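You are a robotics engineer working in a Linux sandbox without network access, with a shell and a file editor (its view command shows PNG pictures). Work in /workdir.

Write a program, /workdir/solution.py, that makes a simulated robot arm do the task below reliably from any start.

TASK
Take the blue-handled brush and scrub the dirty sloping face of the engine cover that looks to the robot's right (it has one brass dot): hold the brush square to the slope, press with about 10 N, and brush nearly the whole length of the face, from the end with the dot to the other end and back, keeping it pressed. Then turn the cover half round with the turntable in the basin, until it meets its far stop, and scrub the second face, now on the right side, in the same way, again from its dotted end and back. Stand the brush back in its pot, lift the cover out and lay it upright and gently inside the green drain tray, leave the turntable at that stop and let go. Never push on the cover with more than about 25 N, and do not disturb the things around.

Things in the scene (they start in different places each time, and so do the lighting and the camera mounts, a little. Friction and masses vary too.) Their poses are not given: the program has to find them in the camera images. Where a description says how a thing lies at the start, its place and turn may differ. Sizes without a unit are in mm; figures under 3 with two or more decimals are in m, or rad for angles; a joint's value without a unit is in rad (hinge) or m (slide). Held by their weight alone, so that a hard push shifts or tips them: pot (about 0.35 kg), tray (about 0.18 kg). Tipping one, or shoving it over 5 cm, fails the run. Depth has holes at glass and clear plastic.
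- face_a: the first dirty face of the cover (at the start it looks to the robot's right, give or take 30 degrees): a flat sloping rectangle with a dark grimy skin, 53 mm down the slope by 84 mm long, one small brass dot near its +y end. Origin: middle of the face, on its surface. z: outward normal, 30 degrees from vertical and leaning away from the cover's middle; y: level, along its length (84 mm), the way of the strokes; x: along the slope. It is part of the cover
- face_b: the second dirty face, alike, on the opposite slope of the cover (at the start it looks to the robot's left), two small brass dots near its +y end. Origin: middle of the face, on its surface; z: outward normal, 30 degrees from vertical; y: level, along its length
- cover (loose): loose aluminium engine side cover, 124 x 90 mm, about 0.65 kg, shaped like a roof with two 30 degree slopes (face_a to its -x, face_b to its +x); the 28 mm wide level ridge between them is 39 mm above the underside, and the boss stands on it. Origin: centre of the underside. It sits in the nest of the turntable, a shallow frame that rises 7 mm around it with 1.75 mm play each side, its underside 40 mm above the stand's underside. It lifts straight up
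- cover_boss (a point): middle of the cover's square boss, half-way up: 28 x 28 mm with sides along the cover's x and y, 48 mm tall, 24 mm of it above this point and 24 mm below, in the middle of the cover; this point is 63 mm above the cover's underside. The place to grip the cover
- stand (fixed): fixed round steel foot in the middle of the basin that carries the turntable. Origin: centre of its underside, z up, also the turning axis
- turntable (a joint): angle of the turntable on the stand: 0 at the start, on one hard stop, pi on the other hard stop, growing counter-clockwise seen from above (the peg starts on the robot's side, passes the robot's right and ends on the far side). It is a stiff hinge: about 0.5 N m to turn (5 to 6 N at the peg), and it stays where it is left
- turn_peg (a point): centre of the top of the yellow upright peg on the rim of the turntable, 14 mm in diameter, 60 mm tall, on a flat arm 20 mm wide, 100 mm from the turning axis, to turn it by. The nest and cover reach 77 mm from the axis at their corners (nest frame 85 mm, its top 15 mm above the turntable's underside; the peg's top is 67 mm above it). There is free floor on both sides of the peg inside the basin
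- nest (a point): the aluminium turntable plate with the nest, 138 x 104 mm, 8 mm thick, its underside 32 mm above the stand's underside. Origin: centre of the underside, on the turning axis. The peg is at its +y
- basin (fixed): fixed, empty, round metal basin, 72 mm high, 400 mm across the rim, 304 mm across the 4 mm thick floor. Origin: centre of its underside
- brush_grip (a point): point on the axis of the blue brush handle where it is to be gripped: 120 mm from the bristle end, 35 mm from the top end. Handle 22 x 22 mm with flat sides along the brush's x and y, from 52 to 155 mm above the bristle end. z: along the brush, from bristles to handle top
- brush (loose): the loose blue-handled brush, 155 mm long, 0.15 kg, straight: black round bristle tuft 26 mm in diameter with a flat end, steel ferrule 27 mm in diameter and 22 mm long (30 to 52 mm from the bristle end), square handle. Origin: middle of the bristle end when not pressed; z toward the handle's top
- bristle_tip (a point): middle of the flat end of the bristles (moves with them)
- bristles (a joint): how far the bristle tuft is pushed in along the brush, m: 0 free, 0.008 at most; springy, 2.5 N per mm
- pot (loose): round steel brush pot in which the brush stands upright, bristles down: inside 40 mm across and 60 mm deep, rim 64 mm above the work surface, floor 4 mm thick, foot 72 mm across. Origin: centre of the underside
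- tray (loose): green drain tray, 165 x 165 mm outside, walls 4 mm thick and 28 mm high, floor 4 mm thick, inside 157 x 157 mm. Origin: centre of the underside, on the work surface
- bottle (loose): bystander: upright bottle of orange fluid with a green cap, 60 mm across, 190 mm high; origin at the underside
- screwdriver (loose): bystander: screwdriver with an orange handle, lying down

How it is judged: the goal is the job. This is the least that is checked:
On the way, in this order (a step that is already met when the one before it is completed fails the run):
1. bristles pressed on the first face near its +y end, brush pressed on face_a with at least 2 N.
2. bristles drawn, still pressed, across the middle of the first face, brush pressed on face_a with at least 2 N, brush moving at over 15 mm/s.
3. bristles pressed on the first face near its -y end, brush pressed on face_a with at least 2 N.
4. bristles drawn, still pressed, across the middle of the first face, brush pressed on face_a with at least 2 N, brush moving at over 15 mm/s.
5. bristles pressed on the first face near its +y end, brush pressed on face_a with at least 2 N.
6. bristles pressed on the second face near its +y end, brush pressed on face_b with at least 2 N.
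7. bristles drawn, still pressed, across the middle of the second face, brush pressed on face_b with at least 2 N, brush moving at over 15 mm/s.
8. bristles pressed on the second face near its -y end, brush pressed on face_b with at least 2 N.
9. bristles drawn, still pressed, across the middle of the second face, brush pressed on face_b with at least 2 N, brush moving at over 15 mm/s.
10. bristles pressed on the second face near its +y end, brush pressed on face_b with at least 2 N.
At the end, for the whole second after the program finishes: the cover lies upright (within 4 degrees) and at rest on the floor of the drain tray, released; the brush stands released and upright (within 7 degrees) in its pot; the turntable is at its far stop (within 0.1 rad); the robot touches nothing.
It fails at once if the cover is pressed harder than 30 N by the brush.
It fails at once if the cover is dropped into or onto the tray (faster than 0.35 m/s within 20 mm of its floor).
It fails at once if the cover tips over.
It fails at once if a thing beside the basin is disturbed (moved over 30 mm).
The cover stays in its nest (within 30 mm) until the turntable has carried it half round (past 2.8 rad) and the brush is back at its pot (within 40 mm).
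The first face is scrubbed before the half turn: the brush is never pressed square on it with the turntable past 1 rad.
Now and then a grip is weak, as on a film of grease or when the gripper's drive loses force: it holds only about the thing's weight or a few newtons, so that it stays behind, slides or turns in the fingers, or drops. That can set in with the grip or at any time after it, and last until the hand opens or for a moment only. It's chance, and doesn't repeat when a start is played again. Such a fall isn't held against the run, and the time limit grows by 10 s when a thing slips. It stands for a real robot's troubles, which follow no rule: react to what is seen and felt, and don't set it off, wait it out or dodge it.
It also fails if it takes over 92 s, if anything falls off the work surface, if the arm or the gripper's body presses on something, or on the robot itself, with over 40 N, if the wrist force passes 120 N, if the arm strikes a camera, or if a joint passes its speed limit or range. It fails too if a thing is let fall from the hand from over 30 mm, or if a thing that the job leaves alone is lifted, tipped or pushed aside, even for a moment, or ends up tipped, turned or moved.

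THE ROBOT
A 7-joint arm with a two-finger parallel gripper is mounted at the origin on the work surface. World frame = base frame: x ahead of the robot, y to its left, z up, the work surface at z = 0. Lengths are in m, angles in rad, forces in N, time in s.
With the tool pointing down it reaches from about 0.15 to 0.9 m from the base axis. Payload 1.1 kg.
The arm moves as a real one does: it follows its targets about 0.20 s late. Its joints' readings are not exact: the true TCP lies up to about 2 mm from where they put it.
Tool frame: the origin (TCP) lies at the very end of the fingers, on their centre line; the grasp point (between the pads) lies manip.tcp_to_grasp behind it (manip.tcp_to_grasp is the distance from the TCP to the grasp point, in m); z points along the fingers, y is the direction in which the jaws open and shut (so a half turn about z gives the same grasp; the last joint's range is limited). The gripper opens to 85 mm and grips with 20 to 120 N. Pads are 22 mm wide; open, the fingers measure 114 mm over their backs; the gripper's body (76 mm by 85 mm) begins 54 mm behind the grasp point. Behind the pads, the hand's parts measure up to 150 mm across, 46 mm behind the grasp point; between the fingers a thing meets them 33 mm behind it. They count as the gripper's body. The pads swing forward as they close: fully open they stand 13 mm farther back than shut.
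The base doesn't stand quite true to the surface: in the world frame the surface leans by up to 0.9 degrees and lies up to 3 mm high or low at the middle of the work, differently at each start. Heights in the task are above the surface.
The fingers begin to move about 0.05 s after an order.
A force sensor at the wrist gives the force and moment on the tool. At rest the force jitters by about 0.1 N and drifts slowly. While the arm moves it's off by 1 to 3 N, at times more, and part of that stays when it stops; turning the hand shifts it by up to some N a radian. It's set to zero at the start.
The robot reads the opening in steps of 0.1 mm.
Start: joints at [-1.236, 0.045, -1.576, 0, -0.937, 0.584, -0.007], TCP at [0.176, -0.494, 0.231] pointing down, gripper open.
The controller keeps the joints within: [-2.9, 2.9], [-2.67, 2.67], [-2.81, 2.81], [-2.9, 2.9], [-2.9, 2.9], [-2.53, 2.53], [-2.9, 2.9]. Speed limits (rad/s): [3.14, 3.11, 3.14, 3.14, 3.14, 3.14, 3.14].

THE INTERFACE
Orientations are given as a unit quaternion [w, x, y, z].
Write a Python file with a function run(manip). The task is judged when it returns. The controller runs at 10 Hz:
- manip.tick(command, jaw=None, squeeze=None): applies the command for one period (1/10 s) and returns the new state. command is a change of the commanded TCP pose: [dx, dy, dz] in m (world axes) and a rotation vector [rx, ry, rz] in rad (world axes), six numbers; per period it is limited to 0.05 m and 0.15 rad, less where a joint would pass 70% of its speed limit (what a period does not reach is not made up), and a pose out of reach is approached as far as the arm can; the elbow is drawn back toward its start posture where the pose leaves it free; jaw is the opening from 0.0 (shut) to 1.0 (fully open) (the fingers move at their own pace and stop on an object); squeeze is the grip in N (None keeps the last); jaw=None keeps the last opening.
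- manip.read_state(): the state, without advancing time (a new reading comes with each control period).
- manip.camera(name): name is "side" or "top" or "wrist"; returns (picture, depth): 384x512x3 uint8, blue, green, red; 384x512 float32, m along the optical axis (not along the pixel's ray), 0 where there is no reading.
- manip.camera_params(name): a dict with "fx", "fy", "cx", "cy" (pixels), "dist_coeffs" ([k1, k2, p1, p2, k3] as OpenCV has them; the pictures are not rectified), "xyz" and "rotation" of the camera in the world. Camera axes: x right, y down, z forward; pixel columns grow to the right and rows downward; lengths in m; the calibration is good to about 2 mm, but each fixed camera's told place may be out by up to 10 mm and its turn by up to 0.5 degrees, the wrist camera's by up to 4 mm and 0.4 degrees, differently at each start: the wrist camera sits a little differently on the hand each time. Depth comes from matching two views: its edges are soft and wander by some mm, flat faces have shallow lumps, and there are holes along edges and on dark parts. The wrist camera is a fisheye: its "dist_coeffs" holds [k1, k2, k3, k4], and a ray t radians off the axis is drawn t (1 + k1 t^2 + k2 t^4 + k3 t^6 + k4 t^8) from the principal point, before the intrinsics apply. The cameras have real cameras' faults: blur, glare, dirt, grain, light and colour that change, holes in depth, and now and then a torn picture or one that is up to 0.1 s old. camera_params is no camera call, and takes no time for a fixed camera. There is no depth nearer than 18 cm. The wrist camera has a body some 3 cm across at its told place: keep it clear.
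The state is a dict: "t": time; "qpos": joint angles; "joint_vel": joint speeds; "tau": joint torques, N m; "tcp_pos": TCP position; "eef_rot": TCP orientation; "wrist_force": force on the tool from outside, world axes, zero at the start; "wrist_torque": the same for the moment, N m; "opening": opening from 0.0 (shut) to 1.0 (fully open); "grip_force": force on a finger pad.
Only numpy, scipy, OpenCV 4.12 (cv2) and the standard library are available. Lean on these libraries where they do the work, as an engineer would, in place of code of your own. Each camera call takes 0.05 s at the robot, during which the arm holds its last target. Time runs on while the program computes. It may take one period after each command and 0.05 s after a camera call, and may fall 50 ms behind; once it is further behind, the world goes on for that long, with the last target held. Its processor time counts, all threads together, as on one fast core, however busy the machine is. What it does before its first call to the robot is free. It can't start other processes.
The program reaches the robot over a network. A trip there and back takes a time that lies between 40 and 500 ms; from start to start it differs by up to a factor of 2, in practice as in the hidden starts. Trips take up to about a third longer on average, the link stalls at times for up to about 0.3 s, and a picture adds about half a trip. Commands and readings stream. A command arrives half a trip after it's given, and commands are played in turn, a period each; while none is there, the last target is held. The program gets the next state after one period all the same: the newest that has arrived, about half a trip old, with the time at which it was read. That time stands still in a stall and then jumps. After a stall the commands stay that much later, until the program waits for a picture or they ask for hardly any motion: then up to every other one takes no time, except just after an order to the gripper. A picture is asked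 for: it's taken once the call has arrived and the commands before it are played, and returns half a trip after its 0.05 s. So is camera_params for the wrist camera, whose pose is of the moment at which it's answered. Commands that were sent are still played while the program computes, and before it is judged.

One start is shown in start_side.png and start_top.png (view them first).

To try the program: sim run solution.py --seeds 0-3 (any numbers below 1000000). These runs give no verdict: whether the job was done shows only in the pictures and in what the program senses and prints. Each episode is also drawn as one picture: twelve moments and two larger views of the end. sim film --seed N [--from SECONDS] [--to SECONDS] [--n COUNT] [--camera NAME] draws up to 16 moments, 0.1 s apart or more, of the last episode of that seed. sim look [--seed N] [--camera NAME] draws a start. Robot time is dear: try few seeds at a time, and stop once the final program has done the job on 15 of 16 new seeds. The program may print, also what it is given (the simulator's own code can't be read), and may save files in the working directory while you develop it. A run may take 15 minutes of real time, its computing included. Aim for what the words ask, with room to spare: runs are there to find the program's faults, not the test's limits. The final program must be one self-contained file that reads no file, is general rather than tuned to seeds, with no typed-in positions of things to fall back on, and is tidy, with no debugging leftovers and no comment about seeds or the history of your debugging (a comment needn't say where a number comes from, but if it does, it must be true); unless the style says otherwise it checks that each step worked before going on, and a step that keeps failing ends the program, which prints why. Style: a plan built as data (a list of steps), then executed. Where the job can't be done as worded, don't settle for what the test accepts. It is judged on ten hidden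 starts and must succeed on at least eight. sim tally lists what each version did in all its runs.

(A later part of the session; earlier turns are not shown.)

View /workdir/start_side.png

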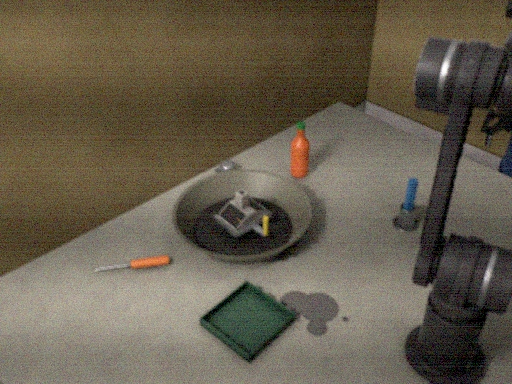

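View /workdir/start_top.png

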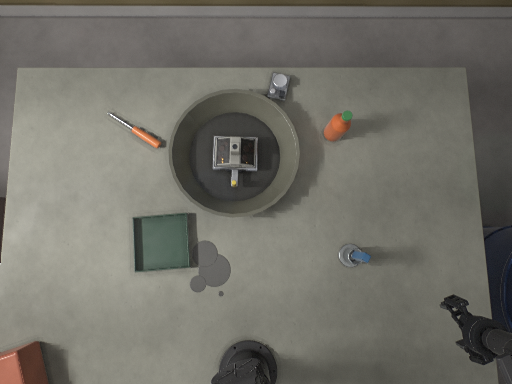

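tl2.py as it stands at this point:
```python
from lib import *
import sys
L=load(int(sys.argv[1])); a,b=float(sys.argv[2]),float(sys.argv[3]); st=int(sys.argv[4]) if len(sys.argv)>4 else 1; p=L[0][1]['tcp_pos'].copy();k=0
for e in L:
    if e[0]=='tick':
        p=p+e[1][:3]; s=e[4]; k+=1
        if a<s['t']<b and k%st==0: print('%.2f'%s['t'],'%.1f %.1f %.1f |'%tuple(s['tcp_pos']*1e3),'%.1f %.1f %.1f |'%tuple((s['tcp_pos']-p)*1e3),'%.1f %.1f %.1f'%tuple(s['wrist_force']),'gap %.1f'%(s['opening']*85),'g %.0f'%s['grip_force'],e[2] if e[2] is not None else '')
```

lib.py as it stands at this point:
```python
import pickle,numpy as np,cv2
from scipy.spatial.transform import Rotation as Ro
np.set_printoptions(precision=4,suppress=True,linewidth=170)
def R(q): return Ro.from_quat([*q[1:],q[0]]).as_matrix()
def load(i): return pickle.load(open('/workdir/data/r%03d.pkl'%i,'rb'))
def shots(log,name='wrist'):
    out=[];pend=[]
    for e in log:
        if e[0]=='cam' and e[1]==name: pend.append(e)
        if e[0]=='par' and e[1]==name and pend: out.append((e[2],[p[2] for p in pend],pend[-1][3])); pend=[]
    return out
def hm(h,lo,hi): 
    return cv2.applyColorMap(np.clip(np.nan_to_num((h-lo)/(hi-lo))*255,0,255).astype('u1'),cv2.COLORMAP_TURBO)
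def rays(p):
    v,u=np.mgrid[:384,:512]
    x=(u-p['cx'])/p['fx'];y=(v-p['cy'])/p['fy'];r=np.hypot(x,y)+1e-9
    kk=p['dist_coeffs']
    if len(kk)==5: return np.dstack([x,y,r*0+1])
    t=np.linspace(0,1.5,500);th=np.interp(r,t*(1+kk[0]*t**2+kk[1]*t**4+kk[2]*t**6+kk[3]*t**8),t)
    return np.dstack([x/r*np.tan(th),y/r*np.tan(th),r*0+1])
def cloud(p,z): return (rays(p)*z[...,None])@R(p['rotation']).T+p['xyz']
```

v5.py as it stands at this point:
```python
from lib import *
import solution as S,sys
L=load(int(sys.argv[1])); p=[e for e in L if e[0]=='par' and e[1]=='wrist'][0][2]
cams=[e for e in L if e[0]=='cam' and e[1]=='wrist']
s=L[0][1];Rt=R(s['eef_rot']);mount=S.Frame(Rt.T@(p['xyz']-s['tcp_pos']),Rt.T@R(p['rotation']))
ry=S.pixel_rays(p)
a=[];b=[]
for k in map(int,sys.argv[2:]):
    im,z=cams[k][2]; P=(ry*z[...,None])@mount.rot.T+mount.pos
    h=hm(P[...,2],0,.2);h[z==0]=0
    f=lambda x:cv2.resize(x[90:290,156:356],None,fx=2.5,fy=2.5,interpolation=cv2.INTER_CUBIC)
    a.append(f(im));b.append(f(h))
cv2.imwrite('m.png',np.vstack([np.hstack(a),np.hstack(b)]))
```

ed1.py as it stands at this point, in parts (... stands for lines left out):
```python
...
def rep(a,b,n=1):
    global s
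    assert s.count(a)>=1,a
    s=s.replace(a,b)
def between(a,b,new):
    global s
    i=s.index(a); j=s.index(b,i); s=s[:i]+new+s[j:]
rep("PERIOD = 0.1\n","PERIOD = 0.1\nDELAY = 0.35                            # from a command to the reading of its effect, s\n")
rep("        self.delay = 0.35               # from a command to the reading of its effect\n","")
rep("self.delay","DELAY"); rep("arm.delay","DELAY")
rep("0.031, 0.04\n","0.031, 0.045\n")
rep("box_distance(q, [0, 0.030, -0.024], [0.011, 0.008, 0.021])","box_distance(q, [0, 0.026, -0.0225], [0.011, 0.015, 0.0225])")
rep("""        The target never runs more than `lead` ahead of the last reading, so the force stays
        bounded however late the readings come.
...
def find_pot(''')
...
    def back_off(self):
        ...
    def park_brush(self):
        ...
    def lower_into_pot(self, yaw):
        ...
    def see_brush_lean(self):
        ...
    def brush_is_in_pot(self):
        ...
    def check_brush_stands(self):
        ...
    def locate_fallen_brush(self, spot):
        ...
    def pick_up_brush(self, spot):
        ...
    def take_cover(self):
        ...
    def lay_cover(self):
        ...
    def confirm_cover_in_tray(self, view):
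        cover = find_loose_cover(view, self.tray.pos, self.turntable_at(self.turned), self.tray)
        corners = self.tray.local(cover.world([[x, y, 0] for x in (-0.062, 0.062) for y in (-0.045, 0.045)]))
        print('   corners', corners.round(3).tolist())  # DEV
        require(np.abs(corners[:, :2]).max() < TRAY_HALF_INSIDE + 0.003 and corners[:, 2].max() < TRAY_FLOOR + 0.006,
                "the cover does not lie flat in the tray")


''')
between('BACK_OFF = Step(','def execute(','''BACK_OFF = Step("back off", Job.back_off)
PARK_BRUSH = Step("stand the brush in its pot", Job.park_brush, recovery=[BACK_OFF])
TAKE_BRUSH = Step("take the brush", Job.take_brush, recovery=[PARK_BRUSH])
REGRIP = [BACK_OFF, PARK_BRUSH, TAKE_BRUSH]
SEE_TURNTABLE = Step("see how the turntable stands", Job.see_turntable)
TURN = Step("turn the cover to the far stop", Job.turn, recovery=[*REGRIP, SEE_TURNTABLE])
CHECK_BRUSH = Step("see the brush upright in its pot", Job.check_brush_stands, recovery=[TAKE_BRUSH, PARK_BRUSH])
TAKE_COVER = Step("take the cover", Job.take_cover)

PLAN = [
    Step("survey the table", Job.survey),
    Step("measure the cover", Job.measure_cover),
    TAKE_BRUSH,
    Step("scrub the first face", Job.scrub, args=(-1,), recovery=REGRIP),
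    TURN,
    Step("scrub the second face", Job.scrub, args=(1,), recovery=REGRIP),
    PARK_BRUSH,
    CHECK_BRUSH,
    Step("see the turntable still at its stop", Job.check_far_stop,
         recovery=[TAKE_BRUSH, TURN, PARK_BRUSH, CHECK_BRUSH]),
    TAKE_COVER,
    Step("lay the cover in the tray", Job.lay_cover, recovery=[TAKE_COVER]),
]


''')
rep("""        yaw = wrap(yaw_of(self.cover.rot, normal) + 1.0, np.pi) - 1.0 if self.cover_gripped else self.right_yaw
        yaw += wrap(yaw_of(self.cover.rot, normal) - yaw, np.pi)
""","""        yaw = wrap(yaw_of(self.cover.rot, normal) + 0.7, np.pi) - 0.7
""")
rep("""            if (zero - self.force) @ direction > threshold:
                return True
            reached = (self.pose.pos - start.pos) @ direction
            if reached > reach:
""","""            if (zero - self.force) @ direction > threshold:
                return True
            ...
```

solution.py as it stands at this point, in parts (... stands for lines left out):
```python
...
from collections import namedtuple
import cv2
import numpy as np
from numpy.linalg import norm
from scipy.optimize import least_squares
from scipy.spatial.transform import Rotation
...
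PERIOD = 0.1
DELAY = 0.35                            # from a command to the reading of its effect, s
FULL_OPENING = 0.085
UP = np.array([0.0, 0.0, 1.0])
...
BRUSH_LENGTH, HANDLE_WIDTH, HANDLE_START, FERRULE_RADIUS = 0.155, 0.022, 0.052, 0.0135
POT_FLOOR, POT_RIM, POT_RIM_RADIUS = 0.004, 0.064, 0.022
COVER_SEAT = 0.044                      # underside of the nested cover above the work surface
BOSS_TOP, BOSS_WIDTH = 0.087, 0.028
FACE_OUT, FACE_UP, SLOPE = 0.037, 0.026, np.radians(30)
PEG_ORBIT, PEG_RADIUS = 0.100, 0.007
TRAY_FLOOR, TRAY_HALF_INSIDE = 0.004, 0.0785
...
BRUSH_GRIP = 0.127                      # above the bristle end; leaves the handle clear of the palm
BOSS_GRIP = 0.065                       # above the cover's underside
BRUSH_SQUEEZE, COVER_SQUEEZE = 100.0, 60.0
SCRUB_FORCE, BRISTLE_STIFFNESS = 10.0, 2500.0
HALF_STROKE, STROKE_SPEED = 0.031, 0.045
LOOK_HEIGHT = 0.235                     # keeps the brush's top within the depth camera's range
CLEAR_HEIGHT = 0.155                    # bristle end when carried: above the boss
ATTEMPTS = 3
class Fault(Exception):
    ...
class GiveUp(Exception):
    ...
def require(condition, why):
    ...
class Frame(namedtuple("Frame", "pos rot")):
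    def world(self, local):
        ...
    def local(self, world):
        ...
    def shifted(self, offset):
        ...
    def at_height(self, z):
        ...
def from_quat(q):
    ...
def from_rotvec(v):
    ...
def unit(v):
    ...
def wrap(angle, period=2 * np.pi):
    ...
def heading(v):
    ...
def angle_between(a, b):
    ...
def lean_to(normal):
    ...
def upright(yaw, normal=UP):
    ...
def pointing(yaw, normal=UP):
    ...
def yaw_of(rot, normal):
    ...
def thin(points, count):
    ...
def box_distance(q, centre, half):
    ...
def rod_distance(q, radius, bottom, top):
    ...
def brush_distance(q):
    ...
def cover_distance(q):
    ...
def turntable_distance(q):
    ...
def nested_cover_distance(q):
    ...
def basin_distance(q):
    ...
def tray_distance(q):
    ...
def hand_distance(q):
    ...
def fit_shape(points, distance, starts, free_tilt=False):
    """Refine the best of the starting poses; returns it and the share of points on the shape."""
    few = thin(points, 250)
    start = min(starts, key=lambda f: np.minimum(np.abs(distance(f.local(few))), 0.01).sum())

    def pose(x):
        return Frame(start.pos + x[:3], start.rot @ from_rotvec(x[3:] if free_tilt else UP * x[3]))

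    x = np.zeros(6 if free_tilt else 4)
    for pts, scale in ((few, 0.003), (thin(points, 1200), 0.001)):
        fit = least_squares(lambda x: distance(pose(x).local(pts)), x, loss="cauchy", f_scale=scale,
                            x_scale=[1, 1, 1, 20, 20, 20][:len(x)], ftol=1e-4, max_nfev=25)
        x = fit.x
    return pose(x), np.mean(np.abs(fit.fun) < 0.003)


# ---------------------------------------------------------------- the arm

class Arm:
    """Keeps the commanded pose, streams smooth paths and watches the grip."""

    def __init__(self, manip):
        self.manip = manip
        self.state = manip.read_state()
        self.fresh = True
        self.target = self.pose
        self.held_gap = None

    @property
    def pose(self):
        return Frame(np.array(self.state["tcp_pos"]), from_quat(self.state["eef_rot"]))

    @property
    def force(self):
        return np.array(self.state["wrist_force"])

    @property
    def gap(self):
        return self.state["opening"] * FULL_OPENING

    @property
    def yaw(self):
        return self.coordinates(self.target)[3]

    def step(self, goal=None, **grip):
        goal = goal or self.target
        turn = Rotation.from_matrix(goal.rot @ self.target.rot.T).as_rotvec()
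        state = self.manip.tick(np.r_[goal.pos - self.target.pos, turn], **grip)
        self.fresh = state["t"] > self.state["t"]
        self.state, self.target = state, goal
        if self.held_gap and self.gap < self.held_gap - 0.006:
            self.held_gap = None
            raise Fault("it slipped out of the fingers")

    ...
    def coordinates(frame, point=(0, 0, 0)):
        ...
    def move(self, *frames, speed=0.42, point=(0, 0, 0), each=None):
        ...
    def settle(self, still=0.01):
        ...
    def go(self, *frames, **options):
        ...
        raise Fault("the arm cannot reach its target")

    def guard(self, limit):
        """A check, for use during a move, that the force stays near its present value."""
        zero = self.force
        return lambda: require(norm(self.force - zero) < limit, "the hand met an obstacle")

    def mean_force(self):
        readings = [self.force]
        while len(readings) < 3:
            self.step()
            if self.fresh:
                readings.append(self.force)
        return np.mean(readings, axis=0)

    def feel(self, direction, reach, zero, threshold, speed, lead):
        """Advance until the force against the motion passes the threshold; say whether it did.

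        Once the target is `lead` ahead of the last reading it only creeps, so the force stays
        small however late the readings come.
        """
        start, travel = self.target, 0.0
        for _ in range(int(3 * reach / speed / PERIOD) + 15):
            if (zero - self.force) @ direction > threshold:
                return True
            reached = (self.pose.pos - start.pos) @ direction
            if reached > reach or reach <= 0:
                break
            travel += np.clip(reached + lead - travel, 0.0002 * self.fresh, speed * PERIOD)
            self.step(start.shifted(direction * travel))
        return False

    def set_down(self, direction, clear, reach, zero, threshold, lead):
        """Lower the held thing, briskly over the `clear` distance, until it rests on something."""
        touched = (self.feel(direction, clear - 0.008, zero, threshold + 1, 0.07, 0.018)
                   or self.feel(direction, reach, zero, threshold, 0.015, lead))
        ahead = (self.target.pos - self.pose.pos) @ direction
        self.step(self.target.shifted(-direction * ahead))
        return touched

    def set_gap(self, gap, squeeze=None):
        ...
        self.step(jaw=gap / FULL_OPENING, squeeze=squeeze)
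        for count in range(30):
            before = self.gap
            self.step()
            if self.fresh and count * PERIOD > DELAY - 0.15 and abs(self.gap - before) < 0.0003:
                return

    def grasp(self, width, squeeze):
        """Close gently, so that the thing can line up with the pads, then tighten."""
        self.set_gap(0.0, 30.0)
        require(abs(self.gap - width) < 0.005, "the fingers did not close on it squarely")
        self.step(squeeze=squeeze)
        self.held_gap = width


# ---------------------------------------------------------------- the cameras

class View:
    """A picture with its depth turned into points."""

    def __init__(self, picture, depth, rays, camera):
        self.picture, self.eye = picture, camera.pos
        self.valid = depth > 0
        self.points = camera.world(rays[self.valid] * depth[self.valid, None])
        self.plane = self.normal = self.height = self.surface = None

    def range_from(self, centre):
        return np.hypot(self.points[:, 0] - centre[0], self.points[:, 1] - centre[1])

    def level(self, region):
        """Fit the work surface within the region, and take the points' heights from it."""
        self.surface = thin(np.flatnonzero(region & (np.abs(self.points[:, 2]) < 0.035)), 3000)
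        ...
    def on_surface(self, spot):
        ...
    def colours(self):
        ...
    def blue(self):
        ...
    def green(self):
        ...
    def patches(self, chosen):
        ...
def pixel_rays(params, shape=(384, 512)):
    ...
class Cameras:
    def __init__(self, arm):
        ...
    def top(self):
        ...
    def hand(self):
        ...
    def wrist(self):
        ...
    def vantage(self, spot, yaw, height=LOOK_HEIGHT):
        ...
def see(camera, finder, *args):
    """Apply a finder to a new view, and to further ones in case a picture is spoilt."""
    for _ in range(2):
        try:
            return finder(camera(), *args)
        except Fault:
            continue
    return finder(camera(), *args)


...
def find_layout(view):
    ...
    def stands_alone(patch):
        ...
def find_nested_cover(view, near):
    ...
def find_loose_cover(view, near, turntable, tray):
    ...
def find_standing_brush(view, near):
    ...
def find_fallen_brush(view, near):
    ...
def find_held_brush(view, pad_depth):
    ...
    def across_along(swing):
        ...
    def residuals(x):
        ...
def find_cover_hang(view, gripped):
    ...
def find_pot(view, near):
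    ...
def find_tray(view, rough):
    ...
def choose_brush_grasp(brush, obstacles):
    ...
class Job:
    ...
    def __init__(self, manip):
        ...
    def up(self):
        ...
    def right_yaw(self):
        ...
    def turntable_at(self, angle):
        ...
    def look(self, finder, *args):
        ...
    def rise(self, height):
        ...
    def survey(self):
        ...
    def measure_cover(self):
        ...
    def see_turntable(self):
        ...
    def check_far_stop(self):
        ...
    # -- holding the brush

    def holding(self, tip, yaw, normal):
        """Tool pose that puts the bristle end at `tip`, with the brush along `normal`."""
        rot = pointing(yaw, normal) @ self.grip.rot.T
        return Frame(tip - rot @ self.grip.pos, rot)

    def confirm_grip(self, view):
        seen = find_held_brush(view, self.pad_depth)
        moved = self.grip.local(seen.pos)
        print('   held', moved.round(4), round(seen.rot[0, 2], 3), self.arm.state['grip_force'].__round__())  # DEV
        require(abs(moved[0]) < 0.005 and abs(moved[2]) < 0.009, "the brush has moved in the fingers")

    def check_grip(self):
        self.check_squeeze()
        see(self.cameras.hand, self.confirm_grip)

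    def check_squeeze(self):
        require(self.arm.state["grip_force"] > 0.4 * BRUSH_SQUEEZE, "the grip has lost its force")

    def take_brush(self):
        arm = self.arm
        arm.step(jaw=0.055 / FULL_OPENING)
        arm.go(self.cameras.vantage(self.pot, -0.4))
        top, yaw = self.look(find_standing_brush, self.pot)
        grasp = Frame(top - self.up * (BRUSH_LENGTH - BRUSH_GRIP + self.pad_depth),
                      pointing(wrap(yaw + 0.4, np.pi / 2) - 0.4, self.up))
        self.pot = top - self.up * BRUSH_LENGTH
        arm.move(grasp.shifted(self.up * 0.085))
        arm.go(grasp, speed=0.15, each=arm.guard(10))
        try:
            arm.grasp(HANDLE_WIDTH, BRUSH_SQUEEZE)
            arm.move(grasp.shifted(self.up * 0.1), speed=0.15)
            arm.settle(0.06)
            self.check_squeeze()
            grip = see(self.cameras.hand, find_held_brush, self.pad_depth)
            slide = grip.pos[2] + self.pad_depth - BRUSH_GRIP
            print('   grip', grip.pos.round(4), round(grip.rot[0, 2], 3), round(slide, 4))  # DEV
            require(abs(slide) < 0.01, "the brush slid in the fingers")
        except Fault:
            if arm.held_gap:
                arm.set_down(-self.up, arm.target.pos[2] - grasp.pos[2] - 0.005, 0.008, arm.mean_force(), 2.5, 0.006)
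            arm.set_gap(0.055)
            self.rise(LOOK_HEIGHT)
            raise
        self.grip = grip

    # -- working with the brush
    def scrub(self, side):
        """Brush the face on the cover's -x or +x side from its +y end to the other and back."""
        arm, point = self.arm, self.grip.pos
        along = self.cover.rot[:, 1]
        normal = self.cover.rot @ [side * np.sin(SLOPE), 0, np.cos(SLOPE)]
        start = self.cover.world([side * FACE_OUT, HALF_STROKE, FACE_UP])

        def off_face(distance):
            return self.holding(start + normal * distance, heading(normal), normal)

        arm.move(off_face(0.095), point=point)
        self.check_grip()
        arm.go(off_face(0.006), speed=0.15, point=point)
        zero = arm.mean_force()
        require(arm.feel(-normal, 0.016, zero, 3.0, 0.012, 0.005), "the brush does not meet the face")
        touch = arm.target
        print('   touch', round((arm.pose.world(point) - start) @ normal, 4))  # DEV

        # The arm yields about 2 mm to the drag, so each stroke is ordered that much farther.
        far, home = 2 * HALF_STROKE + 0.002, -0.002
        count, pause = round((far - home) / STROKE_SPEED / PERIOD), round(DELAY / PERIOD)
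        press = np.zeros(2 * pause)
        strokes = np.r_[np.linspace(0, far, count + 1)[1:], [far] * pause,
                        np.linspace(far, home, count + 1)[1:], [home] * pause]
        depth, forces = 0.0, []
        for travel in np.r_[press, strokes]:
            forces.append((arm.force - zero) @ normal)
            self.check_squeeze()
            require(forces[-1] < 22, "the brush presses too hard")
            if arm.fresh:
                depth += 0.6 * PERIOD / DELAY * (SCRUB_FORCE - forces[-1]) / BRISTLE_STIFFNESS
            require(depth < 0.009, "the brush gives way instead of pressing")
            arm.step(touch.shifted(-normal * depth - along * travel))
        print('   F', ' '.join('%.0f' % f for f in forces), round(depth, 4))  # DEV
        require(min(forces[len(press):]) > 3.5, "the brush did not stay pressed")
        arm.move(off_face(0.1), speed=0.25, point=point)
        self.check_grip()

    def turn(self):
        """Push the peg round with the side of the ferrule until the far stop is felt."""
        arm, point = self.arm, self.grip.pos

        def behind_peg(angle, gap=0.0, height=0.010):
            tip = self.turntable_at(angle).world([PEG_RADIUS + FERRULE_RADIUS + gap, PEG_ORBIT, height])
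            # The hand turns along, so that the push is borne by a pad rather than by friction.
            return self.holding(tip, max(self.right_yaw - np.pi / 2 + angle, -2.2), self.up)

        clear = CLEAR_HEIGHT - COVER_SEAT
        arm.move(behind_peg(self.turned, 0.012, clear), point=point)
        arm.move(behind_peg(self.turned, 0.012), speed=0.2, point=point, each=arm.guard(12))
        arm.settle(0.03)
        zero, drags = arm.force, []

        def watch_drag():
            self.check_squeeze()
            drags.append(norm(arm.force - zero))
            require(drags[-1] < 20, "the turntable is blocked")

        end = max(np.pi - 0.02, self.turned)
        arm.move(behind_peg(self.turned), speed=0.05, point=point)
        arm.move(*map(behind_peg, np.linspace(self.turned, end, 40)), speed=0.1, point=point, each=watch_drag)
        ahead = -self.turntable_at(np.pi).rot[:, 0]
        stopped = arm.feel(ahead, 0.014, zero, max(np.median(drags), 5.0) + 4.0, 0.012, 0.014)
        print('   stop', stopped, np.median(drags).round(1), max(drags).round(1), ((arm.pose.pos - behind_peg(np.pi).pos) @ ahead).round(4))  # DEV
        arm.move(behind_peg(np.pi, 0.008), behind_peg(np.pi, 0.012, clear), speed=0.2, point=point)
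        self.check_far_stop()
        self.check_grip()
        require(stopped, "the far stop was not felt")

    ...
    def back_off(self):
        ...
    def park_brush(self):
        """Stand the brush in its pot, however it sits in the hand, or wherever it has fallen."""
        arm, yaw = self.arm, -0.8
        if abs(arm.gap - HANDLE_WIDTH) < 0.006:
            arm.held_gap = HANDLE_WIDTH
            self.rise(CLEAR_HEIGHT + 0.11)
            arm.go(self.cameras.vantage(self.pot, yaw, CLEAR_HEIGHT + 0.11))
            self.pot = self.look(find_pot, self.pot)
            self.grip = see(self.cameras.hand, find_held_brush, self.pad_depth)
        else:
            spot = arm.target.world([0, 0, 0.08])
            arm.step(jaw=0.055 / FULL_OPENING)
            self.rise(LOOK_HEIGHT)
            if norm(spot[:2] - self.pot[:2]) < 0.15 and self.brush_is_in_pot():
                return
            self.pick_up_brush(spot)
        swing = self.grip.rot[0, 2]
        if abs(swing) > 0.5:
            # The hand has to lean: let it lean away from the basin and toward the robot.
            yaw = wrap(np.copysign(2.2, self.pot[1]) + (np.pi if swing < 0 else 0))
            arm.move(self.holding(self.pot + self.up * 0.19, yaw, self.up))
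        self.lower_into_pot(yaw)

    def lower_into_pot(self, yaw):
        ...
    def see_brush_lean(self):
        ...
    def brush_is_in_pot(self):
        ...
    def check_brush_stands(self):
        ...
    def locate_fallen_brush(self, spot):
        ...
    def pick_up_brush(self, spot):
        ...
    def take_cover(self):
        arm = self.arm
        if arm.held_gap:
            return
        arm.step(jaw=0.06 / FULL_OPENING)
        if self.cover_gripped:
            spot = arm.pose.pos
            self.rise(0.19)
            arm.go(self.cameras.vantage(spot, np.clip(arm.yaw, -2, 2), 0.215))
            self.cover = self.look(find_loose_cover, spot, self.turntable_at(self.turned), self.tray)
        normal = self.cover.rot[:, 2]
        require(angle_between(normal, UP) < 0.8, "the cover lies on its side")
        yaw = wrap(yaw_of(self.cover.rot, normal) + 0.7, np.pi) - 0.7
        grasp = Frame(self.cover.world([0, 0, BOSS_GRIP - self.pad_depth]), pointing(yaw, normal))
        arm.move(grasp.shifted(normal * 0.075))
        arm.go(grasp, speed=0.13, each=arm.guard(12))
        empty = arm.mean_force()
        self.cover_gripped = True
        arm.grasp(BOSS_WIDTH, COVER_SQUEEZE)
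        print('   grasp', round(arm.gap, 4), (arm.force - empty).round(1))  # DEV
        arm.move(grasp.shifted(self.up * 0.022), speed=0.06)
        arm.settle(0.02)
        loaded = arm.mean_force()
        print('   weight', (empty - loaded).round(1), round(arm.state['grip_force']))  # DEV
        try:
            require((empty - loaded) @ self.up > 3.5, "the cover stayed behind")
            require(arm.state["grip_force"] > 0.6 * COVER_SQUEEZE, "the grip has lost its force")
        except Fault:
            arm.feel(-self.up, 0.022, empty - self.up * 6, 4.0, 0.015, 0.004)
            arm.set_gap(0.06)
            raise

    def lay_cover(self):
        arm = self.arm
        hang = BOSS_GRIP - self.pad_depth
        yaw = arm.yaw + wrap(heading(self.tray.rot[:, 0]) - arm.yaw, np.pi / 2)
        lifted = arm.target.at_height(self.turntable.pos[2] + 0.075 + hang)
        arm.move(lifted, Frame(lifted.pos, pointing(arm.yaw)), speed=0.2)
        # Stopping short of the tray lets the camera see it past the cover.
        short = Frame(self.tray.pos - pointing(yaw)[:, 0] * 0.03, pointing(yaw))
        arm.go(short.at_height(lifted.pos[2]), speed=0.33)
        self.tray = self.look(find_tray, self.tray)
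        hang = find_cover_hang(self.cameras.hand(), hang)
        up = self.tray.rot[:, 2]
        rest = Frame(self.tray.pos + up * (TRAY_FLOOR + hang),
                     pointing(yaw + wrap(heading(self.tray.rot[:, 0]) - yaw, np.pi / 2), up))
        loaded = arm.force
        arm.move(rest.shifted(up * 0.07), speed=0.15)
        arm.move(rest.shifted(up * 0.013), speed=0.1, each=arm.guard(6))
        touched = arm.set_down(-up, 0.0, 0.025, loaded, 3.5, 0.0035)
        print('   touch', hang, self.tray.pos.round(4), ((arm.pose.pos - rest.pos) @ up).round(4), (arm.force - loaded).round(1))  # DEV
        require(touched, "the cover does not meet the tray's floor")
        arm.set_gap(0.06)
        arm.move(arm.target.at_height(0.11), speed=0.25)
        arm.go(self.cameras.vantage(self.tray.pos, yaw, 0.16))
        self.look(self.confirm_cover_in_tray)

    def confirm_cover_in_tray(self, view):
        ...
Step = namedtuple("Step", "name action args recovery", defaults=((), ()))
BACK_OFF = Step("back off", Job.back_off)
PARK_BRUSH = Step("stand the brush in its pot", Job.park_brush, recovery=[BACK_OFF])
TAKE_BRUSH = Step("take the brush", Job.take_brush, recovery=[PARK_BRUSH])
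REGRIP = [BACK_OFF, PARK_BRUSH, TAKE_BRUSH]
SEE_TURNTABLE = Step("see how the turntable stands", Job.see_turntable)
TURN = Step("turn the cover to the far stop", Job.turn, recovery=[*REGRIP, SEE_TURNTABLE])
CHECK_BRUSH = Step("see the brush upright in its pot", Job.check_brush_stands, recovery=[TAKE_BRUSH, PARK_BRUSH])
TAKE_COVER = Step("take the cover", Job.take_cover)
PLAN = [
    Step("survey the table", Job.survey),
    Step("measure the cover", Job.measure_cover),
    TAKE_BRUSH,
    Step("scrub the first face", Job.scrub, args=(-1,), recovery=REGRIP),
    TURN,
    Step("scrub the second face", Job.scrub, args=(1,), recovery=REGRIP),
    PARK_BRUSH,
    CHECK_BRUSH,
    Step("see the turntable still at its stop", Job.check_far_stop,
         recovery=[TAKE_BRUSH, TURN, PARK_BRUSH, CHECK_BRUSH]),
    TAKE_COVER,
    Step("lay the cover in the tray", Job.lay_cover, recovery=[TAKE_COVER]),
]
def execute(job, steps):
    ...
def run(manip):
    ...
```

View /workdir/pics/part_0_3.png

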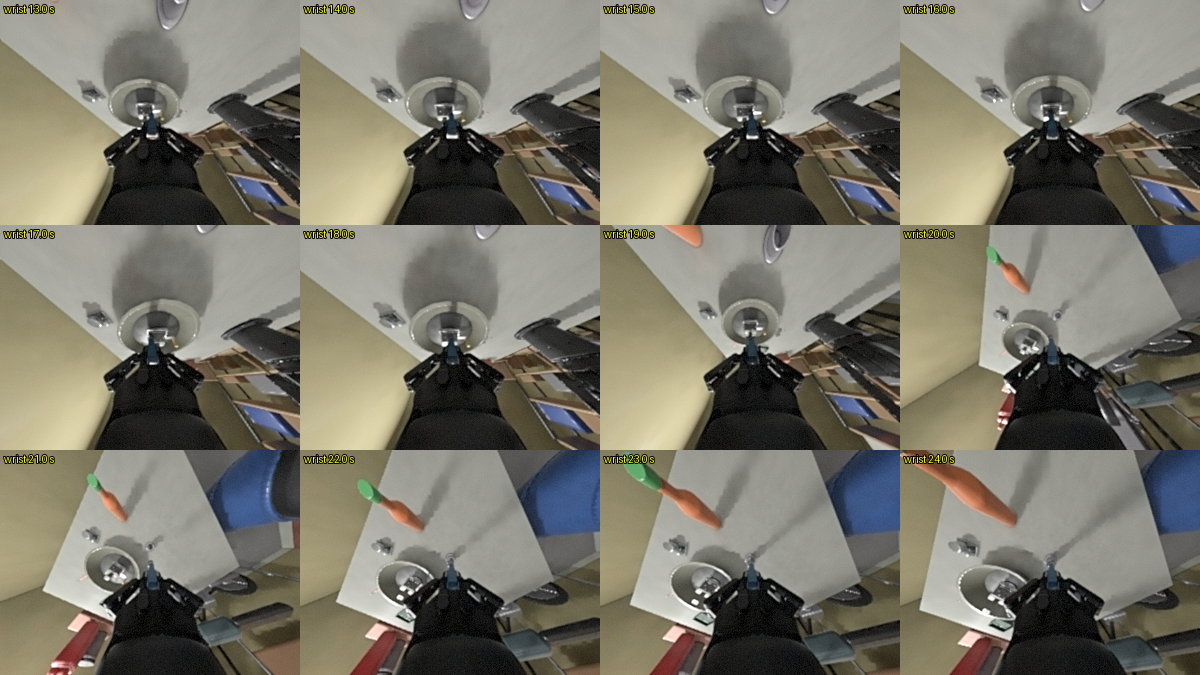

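```bash
cd /workdir; cat > ed2.py <<'E'
exec(open('ed1.py').read().split('rep("PERIOD')[0])
rep("        self.held_gap = None\n\n    @property\n    def pose","        self.held_gap = None            # width of the thing in the hand\n        self.squeeze = 0.0\n\n    @property\n    def pose")
rep('''    @property
    def yaw(self):''','''    @property
    def grip_is_firm(self):
        return self.state["grip_force"] > 0.8 * self.squeeze

    @property
    def yaw(self):''')
rep("""            if reached > reach or reach <= 0:
                break
""","""            if reached > reach:
                break
""")
rep("            self.step(start.shifted(direction * travel))","            self.step(start.shifted(direction * min(travel, reach + 0.006)))")
rep("""        touched = (self.feel(direction, clear - 0.008, zero, threshold + 1, 0.07, 0.018)
                   or self.feel(direction, reach, zero, threshold, 0.015, lead))
""","""        touched = clear > 0.01 and self.feel(direction, clear - 0.006, zero, threshold + 1, 0.08, 0.02)
        touched = touched or self.feel(direction, reach, zero, threshold, 0.012, lead)
""")
between("    def grasp(self","\n\n# ------",'''    def grasp(self, width, squeeze):
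        """Close gently, so that the thing can line up with the pads, then tighten; anew if that is weak."""
        self.squeeze = squeeze
        for _ in range(2):
            self.set_gap(0.0, 30.0)
            if abs(self.gap - width) > 0.005:
                break
            # The pads swing forward as they tighten, so the hand gives way a little.
            grasp = self.target
            self.step(grasp.shifted(-grasp.rot[:, 2] * 0.001), squeeze=squeeze)
            self.mean_force(4)
            if self.grip_is_firm:
                self.held_gap = width
                return
            print(f"{self.state['t']:5.1f} s  the grip is weak: opening the hand")
            self.set_gap(width + 0.025)
            self.step(grasp)
        self.set_gap(width + 0.025)
        raise Fault("the fingers did not close firmly on it")
''')
rep("    def mean_force(self):","    def mean_force(self, count=3):"); rep("len(readings) < 3","len(readings) < count")
rep('''require(self.arm.state["grip_force"] > 0.4 * BRUSH_SQUEEZE, "the grip has lost its force")''','''require(self.arm.grip_is_firm, "the grip has lost its force")''')
rep('''require(arm.state["grip_force"] > 0.6 * COVER_SQUEEZE, "the grip has lost its force")''','''self.check_squeeze()''')
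between("    def confirm_grip(","    def check_grip(",'''    def confirm_grip(self, view):
        seen = find_held_brush(view, self.pad_depth)
        moved = self.grip.local(seen.pos)
        print('   held', moved.round(4), round(seen.rot[0, 2], 3), self.arm.state['grip_force'].__round__())  # DEV
        require(abs(moved[0]) < 0.005 and abs(moved[2]) < 0.009, "the brush has moved in the fingers")

    def confirm_first_grip(self, view):
        """The camera tells the swing well, but the length is better known from the grasp itself."""
        seen = find_held_brush(view, self.pad_depth)
        slide = seen.pos[2] + self.pad_depth - BRUSH_GRIP
        print('   grip', seen.pos.round(4), round(seen.rot[0, 2], 3), round(slide, 4))  # DEV
        require(abs(slide) < 0.009, "the brush slid in the fingers")
        return seen.shifted(-seen.rot[:, 2] * slide)

''')
between("            grip = see(self.cameras.hand, find_held_brush","        except Fault:","            self.grip = see(self.cameras.hand, self.confirm_first_grip)\n")
rep("            raise\n        self.grip = grip\n","            raise\n")
rep("""            arm.move(grasp.shifted(self.up * 0.1), speed=0.15)
            arm.settle(0.06)
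""","""            arm.move(grasp.shifted(self.up * 0.11), speed=0.17, each=self.check_squeeze)
            arm.settle(0.06)
""")
rep("""            self.grip = see(self.cameras.hand, find_held_brush, self.pad_depth)
""","""            try:
                self.confirm_grip(self.cameras.hand())
            except Fault:
                self.grip = see(self.cameras.hand, find_held_brush, self.pad_depth)
""")
rep("""        for travel in np.r_[press, strokes]:
""","""        for i, travel in enumerate(np.r_[press, strokes]):
            # The joints stick at rest and press harder once they slide, so the start is lighter.
            wanted = SCRUB_FORCE * (0.75 if i < len(press) + 2 else 1)
""")
rep("(SCRUB_FORCE - forces[-1])","(wanted - forces[-1])")
rep("press = np.zeros(2 * pause)","press = np.zeros(pause + 2)")
rep('require(depth < 0.009,','require(depth < 0.008,')
rep("arm.move(off_face(0.095), point=point)","arm.move(off_face(0.095), point=point, each=self.check_squeeze)")
rep("arm.go(off_face(0.006), speed=0.15, point=point)","arm.go(off_face(0.006), speed=0.15, point=point, each=self.check_squeeze)")
rep("""            self.cover = self.look(find_loose_cover, spot, self.turntable_at(self.turned), self.tray)
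""","""            try:
                self.cover = find_nested_cover(self.cameras.wrist(), self.turntable.pos)
            except Fault:
                self.cover = self.look(find_loose_cover, spot, self.turntable_at(self.turned), self.tray)
""")
rep("rest.shifted(up * 0.013)","rest.shifted(up * 0.012)")
rep("loaded, 3.5, 0.0035)","loaded, 3.5, 0.004)")
rep("""        arm.settle(0.02)
        loaded = arm.mean_force()
""","""        arm.settle(0.03)
        loaded = arm.mean_force(2)
""")
open('solution.py','w').write(s)
E
python3 ed2.py; cat > inj.py <<'E'
# development-only: let go of the thing for a moment, DELAY_ ticks after the given step begins
class _Inj:
    def __init__(s,m): s.m=m; s.n=None; s.tcp_to_grasp=m.tcp_to_grasp; s.MotionError=m.MotionError; s.sq=None
    def tick(s,c,jaw=None,squeeze=None):
        if s.n is not None:
            s.n-=1
            if s.n==0: print('   INJECT'); jaw=.5; s.own=False
            elif s.n<0 and jaw is not None: s.own=True
            elif s.n==-3 and not s.own: jaw=0.
        return s.m.tick(c,jaw=jaw,squeeze=squeeze)
    def __getattr__(s,k): return getattr(s.m,k)
_run0=run
def run(m):
    inj=_Inj(m); i=[k for k,st in enumerate(PLAN) if STEP_ in st.name][0]; a=PLAN[i].action
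    def act(*x):
        if inj.n is None: inj.n=DELAY_
        a(*x)
    PLAN[i]=PLAN[i]._replace(action=act)
    _run0(inj)
E
cat > gi.sh <<'E'
f=pi_$1.py; (cat solution.py; echo "STEP_='$2'; DELAY_=$3"; cat inj.py rec.py) > $f; sim run $f --seeds $1; rm $f
E
sh gi.sh 7 "first face" 4; sh gi.sh 8 "turn the" 40
```

```text
seed 7: ran (23.29 s, 0.11 s of it while the program computed)
  peaks (forces smoothed over 0.04 s; joint_speed as a share of its limit): {'wrist_N': 2.41, 'joint_speed': 0.45}
  printed:
      0.0 s  done: survey the table
       offset [0.00205831 0.00078287] [-0.00625947  0.00435376] [ 0.62374053 -0.06564624  0.04604714] -1.825310307923568 [ 0.41051116 -0.25937672] [0.45421556 0.45311647 0.        ]
      4.9 s  done: measure the cover
       grip [-0.0002  0.      0.1126] -0.008 0.0043
     10.3 s  done: take the brush
       INJECT
     10.9 s  failed to scrub the first face: the grip has lost its force
     11.4 s  done: back off
     15.9 s  failed to stand the brush in its pot: there is no room to grip the fallen brush
     16.7 s  done: back off
     18.2 s  failed to stand the brush in its pot: there is no room to grip the fallen brush
     19.1 s  done: back off
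     21.9 s  failed to stand the brush in its pot: there is no room to grip the fallen brush
    stopped: could not stand the brush in its pot: there is no room to grip the fallen brush
    log 8
seed 7 drawn, picture: /workdir/pics/film_10_7.png
1 run
seed 8: ran (87.93 s, 0.3 s of it while the program computed)
  peaks (forces smoothed over 0.04 s; joint_speed as a share of its limit): {'wrist_N': 13.15, 'joint_speed': 0.52}
  printed:
      0.0 s  done: survey the table
       offset [ 0.00202094 -0.00031046] [-0.00574038  0.01568338] [0.54925962 0.05068338 0.04413846] -1.330372449662108 [ 0.45651533 -0.23501954] [0.38185656 0.36394948 0.        ]
      5.1 s  done: measure the cover
       grip [-1.000e-04  0.000e+00  1.163e-01] -0.018 0.008
     10.4 s  done: take the brush
       held [ 0.0004  0.     -0.0027] -0.012 101
       touch 0.0018
       F 3 5 7 7 8 8 8 8 9 10 9 10 10 10 9 10 10 10 10 10 10 10 10 10 10 10 11 11 10 10 11 10 11 10 10 10 10 10 10 10 10 0.0006
       held [-0.0003  0.     -0.0015] -0.021 101
     18.6 s  done: scrub the first face
       INJECT
     22.7 s  failed to turn the cover to the far stop: the grip has lost its force
     23.7 s  done: back off
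       fallen [ 0.472 -0.028  0.007] [-0.   -0.03  1.  ] [ 0.    0.03 -1.  ] [-0.    -0.     0.115]
     31.1 s  the grip is weak: opening the hand
       floor [ 0.0004 -0.0006  0.0018] 0.0 [-0.2  0.8  4.7]
     40.1 s  done: stand the brush in its pot
       grip [0.0002 0.     0.1135] -0.017 0.0052
     45.5 s  done: take the brush
       turned 0.8834605383762297 [-0.0005  0.0022 -0.0006]
     47.4 s  done: see how the turntable stands
       stop True 5.5 6.7 -0.0
       turned 3.1473401300275476 [ 0.0013 -0.0013 -0.0005]
       held [0.0006 0.     0.0028] -0.011 101
     56.1 s  done: turn the cover to the far stop
       held [-0.      0.      0.0036] -0.019 100
       touch 0.0019
       F 5 6 8 9 9 9 9 10 10 7 7 7 8 8 8 8 8 9 8 9 9 9 9 9 9 9 9 9 9 9 10 10 10 10 10 10 10 10 10 10 10 0.0022
       held [0.0004 0.     0.0053] -0.011 100
     64.2 s  done: scrub the second face
       held [-0.0003  0.      0.0028] -0.02 100
       floor [ 0.0003 -0.0007 -0.0006] 0.0 [-0.8 -0.4  4.7]
     71.8 s  done: stand the brush in its pot
       lean [ 0.0001  0.0003 -0.0006]
     72.9 s  done: see the brush upright in its pot
       turned 3.146511821297807 [-0.0005  0.0013 -0.0005]
     74.7 s  done: see the turntable still at its stop
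       grasp 0.0273 [-0.9 -0.4  9.4]
       weight [0.3 0.4 8. ] 60
     78.7 s  done: take the cover
       touch 0.0463 [0.382  0.3544 0.0006] 0.0005 [-2.6 -1.8 18.6]
       corners [[0.047, -0.062, 0.004], [-0.043, -0.063, 0.004], [0.047, 0.062, 0.004], [-0.043, 0.061, 0.004]]
     86.5 s  done: lay the cover in the tray
    log 9
seed 8 drawn, picture: /workdir/pics/film_11_8.png
1 run
```

```bash
cd /workdir; sim film --seed 8 --from 22 --to 40 --n 12; python3 tl2.py 9 83 85
```

View /workdir/pics/film_10_7.png

```text
picture: /workdir/pics/part_1_8.png
83.02 383.1 353.6 64.3 | 0.2 -0.5 2.5 | -0.1 -0.3 -7.7 gap 27.2 g 60 
83.12 383.3 353.9 63.7 | 0.5 -0.3 3.2 | 0.1 0.0 -7.7 gap 27.2 g 60 
83.22 383.4 353.9 63.0 | 0.5 -0.3 3.2 | -0.2 0.1 -7.5 gap 27.2 g 60 
83.32 383.3 353.8 61.9 | 0.4 -0.4 2.9 | -0.1 0.2 -7.4 gap 27.2 g 60 
83.42 383.1 353.7 60.8 | 0.3 -0.5 3.0 | 0.2 0.4 -7.2 gap 27.2 g 60 
83.52 383.1 353.6 59.9 | 0.3 -0.5 3.1 | -0.1 0.2 -7.7 gap 27.2 g 60 
83.62 383.1 353.6 58.9 | 0.4 -0.5 3.0 | 0.3 -0.1 -7.9 gap 27.2 g 60 
83.72 383.1 353.6 57.9 | 0.3 -0.6 3.0 | -0.1 0.1 -7.9 gap 27.2 g 60 
83.82 383.1 353.6 56.9 | 0.3 -0.6 3.0 | -0.2 0.2 -7.8 gap 27.2 g 60 
83.92 383.1 353.6 55.9 | 0.4 -0.6 3.0 | 0.2 0.1 -7.6 gap 27.2 g 60 
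84.02 383.1 353.6 54.9 | 0.4 -0.6 3.0 | -0.2 0.4 -7.7 gap 27.2 g 60 
84.12 383.1 353.6 53.9 | 0.4 -0.6 3.0 | -0.2 0.3 -7.7 gap 27.2 g 60 
84.22 383.0 353.7 52.9 | 0.3 -0.5 3.0 | 0.1 0.3 -7.6 gap 27.2 g 60 
84.32 383.0 353.7 51.9 | 0.3 -0.5 3.0 | 0.4 0.5 -7.9 gap 27.2 g 60 
84.42 383.1 353.7 51.4 | 0.4 -0.5 3.5 | -1.8 -1.2 3.5 gap 27.2 g 62 
84.52 383.2 353.8 51.4 | 0.5 -0.4 -0.0 | -2.8 -1.8 10.6 gap 27.2 g 62 
84.62 383.3 353.9 51.3 | 0.5 -0.3 -0.1 | 1.5 0.1 -0.0 gap 27.8 g 18 0.7058823529411764
84.72 383.8 354.4 51.3 | 1.0 0.2 -0.1 | 1.0 0.5 1.1 gap 41.7 g 0 
84.82 383.7 354.4 51.3 | 1.0 0.2 -0.1 | 0.5 0.3 0.4 gap 56.4 g 0 
84.92 383.6 354.5 51.3 | 0.9 0.3 -0.1 | 0.1 0.3 -0.0 gap 60.0 g 0
```

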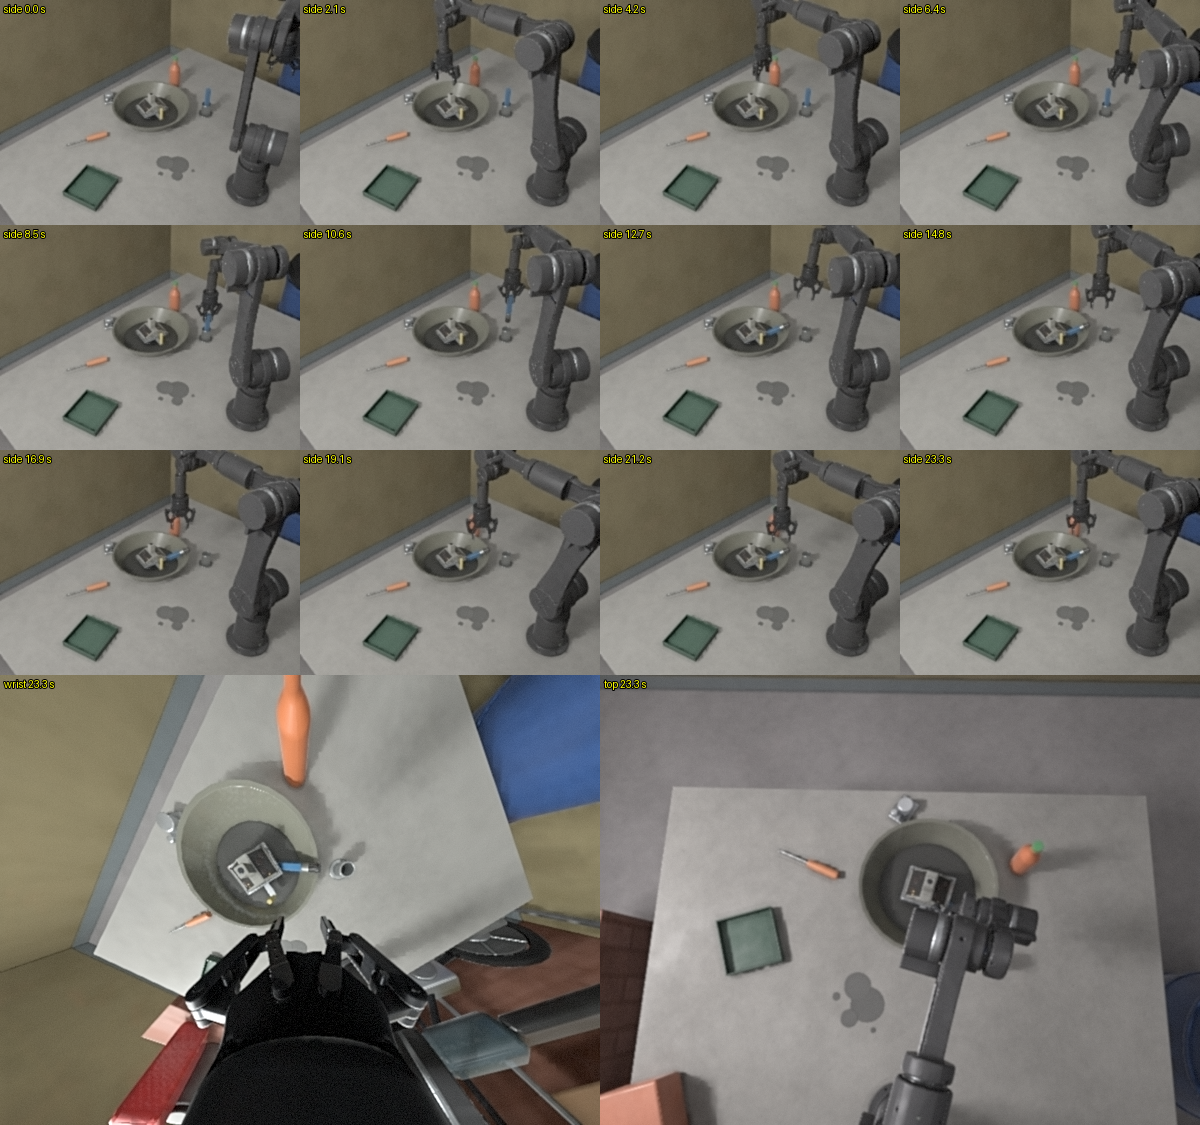

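```bash
cd /workdir; cat > t3.py <<'E'
from lib import *
import solution as S,sys,time
L=load(int(sys.argv[1])); p=[e for e in L if e[0]=='par' and e[1]=='wrist'][0][2]
cams=[e for e in L if e[0]=='cam' and e[1]=='wrist']
s=L[0][1];Rt=R(s['eef_rot']);mount=S.Frame(Rt.T@(p['xyz']-s['tcp_pos'])+[.002,.0008,0],Rt.T@R(p['rotation']))
ry=S.pixel_rays(p)
for k in range(4,len(cams)):
    s=cams[k][3];T=S.Frame(s['tcp_pos'],R(s['eef_rot']))
    V=S.View(*cams[k][2],ry,S.Frame(T.world(mount.pos),T.rot@mount.rot))
    t=time.time()
    try: b,o=S.find_fallen_brush(V,V.eye)
    except S.Fault as f: print(k,f); continue
    print(k,s['t'],b.pos,b.rot[:,2],time.time()-t)
    try: t=time.time();g=S.choose_brush_grasp(b,o); print(g.rot[:,2],g.local(b.pos),time.time()-t)
    except S.Fault as f: print(f)
axis=b.rot[:,2];side=S.unit(S.UP-axis*axis[2])
for sw in (65,80,90):
    swing=np.radians(sw);z = -axis * np.cos(swing) - side * np.sin(swing);x = -axis * np.sin(swing) + side * np.cos(swing);rot = np.c_[x, np.cross(z, x), z]
    for al in (.135,.115,.095,.075):
        print(sw,round(np.degrees(S.angle_between(-z,S.UP))),al,[int((S.hand_distance(S.Frame(b.world([0,0,al])+z*bite,rot).local(o))<.002).sum()) for bite in (.015,.008,.004,0)])
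E
python3 t3.py 8; python3 v5.py 8 -3 -2 -1
```

View /workdir/m.png

```text
4 13.5333 [ 0.4844 -0.206   0.0957] [ 0.6601  0.5568 -0.5043] 0.08740520477294922
there is no room to grip the fallen brush
5 13.65 [ 0.4848 -0.2054  0.0959] [ 0.6598  0.5506 -0.5113] 0.07993698120117188
there is no room to grip the fallen brush
6 13.7667 [ 0.4877 -0.2038  0.0937] [ 0.6553  0.5591 -0.508 ] 0.06923747062683105
there is no room to grip the fallen brush
7 14.7917 [ 0.4809 -0.2094  0.0986] [ 0.6563  0.5595 -0.5062] 0.07667660713195801
there is no room to grip the fallen brush
8 15.9083 [ 0.4802 -0.2112  0.0986] [ 0.6538  0.5645 -0.5039] 0.1013331413269043
there is no room to grip the fallen brush
9 18.225 [ 0.4755 -0.2141  0.1013] [ 0.6518  0.5659 -0.5049] 0.1101689338684082
[-0.4886 -0.4243 -0.7624] [ 0.0936 -0.      0.0085] 0.02066802978515625
10 20.6083 [ 0.4777 -0.2109  0.0991] [ 0.6552  0.5572 -0.5101] 0.0782771110534668
there is no room to grip the fallen brush
11 21.925 [ 0.481  -0.2116  0.0986] [ 0.6398  0.5786 -0.5059] 0.07413959503173828
there is no room to grip the fallen brush
65 55 0.135 [1954, 1944, 1936, 1928]
65 55 0.115 [1745, 1699, 1673, 1643]
65 55 0.095 [1413, 1314, 1251, 1195]
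65 55 0.075 [547, 521, 505, 488]
80 40 0.135 [1684, 1639, 1611, 1555]
80 40 0.115 [1132, 991, 909, 819]
80 40 0.095 [323, 285, 271, 255]
80 40 0.075 [0, 0, 0, 0]
90 30 0.135 [1363, 1246, 1149, 1059]
90 30 0.115 [413, 330, 296, 266]
90 30 0.095 [0, 0, 0, 0]
90 30 0.075 [0, 0, 0, 0]
```

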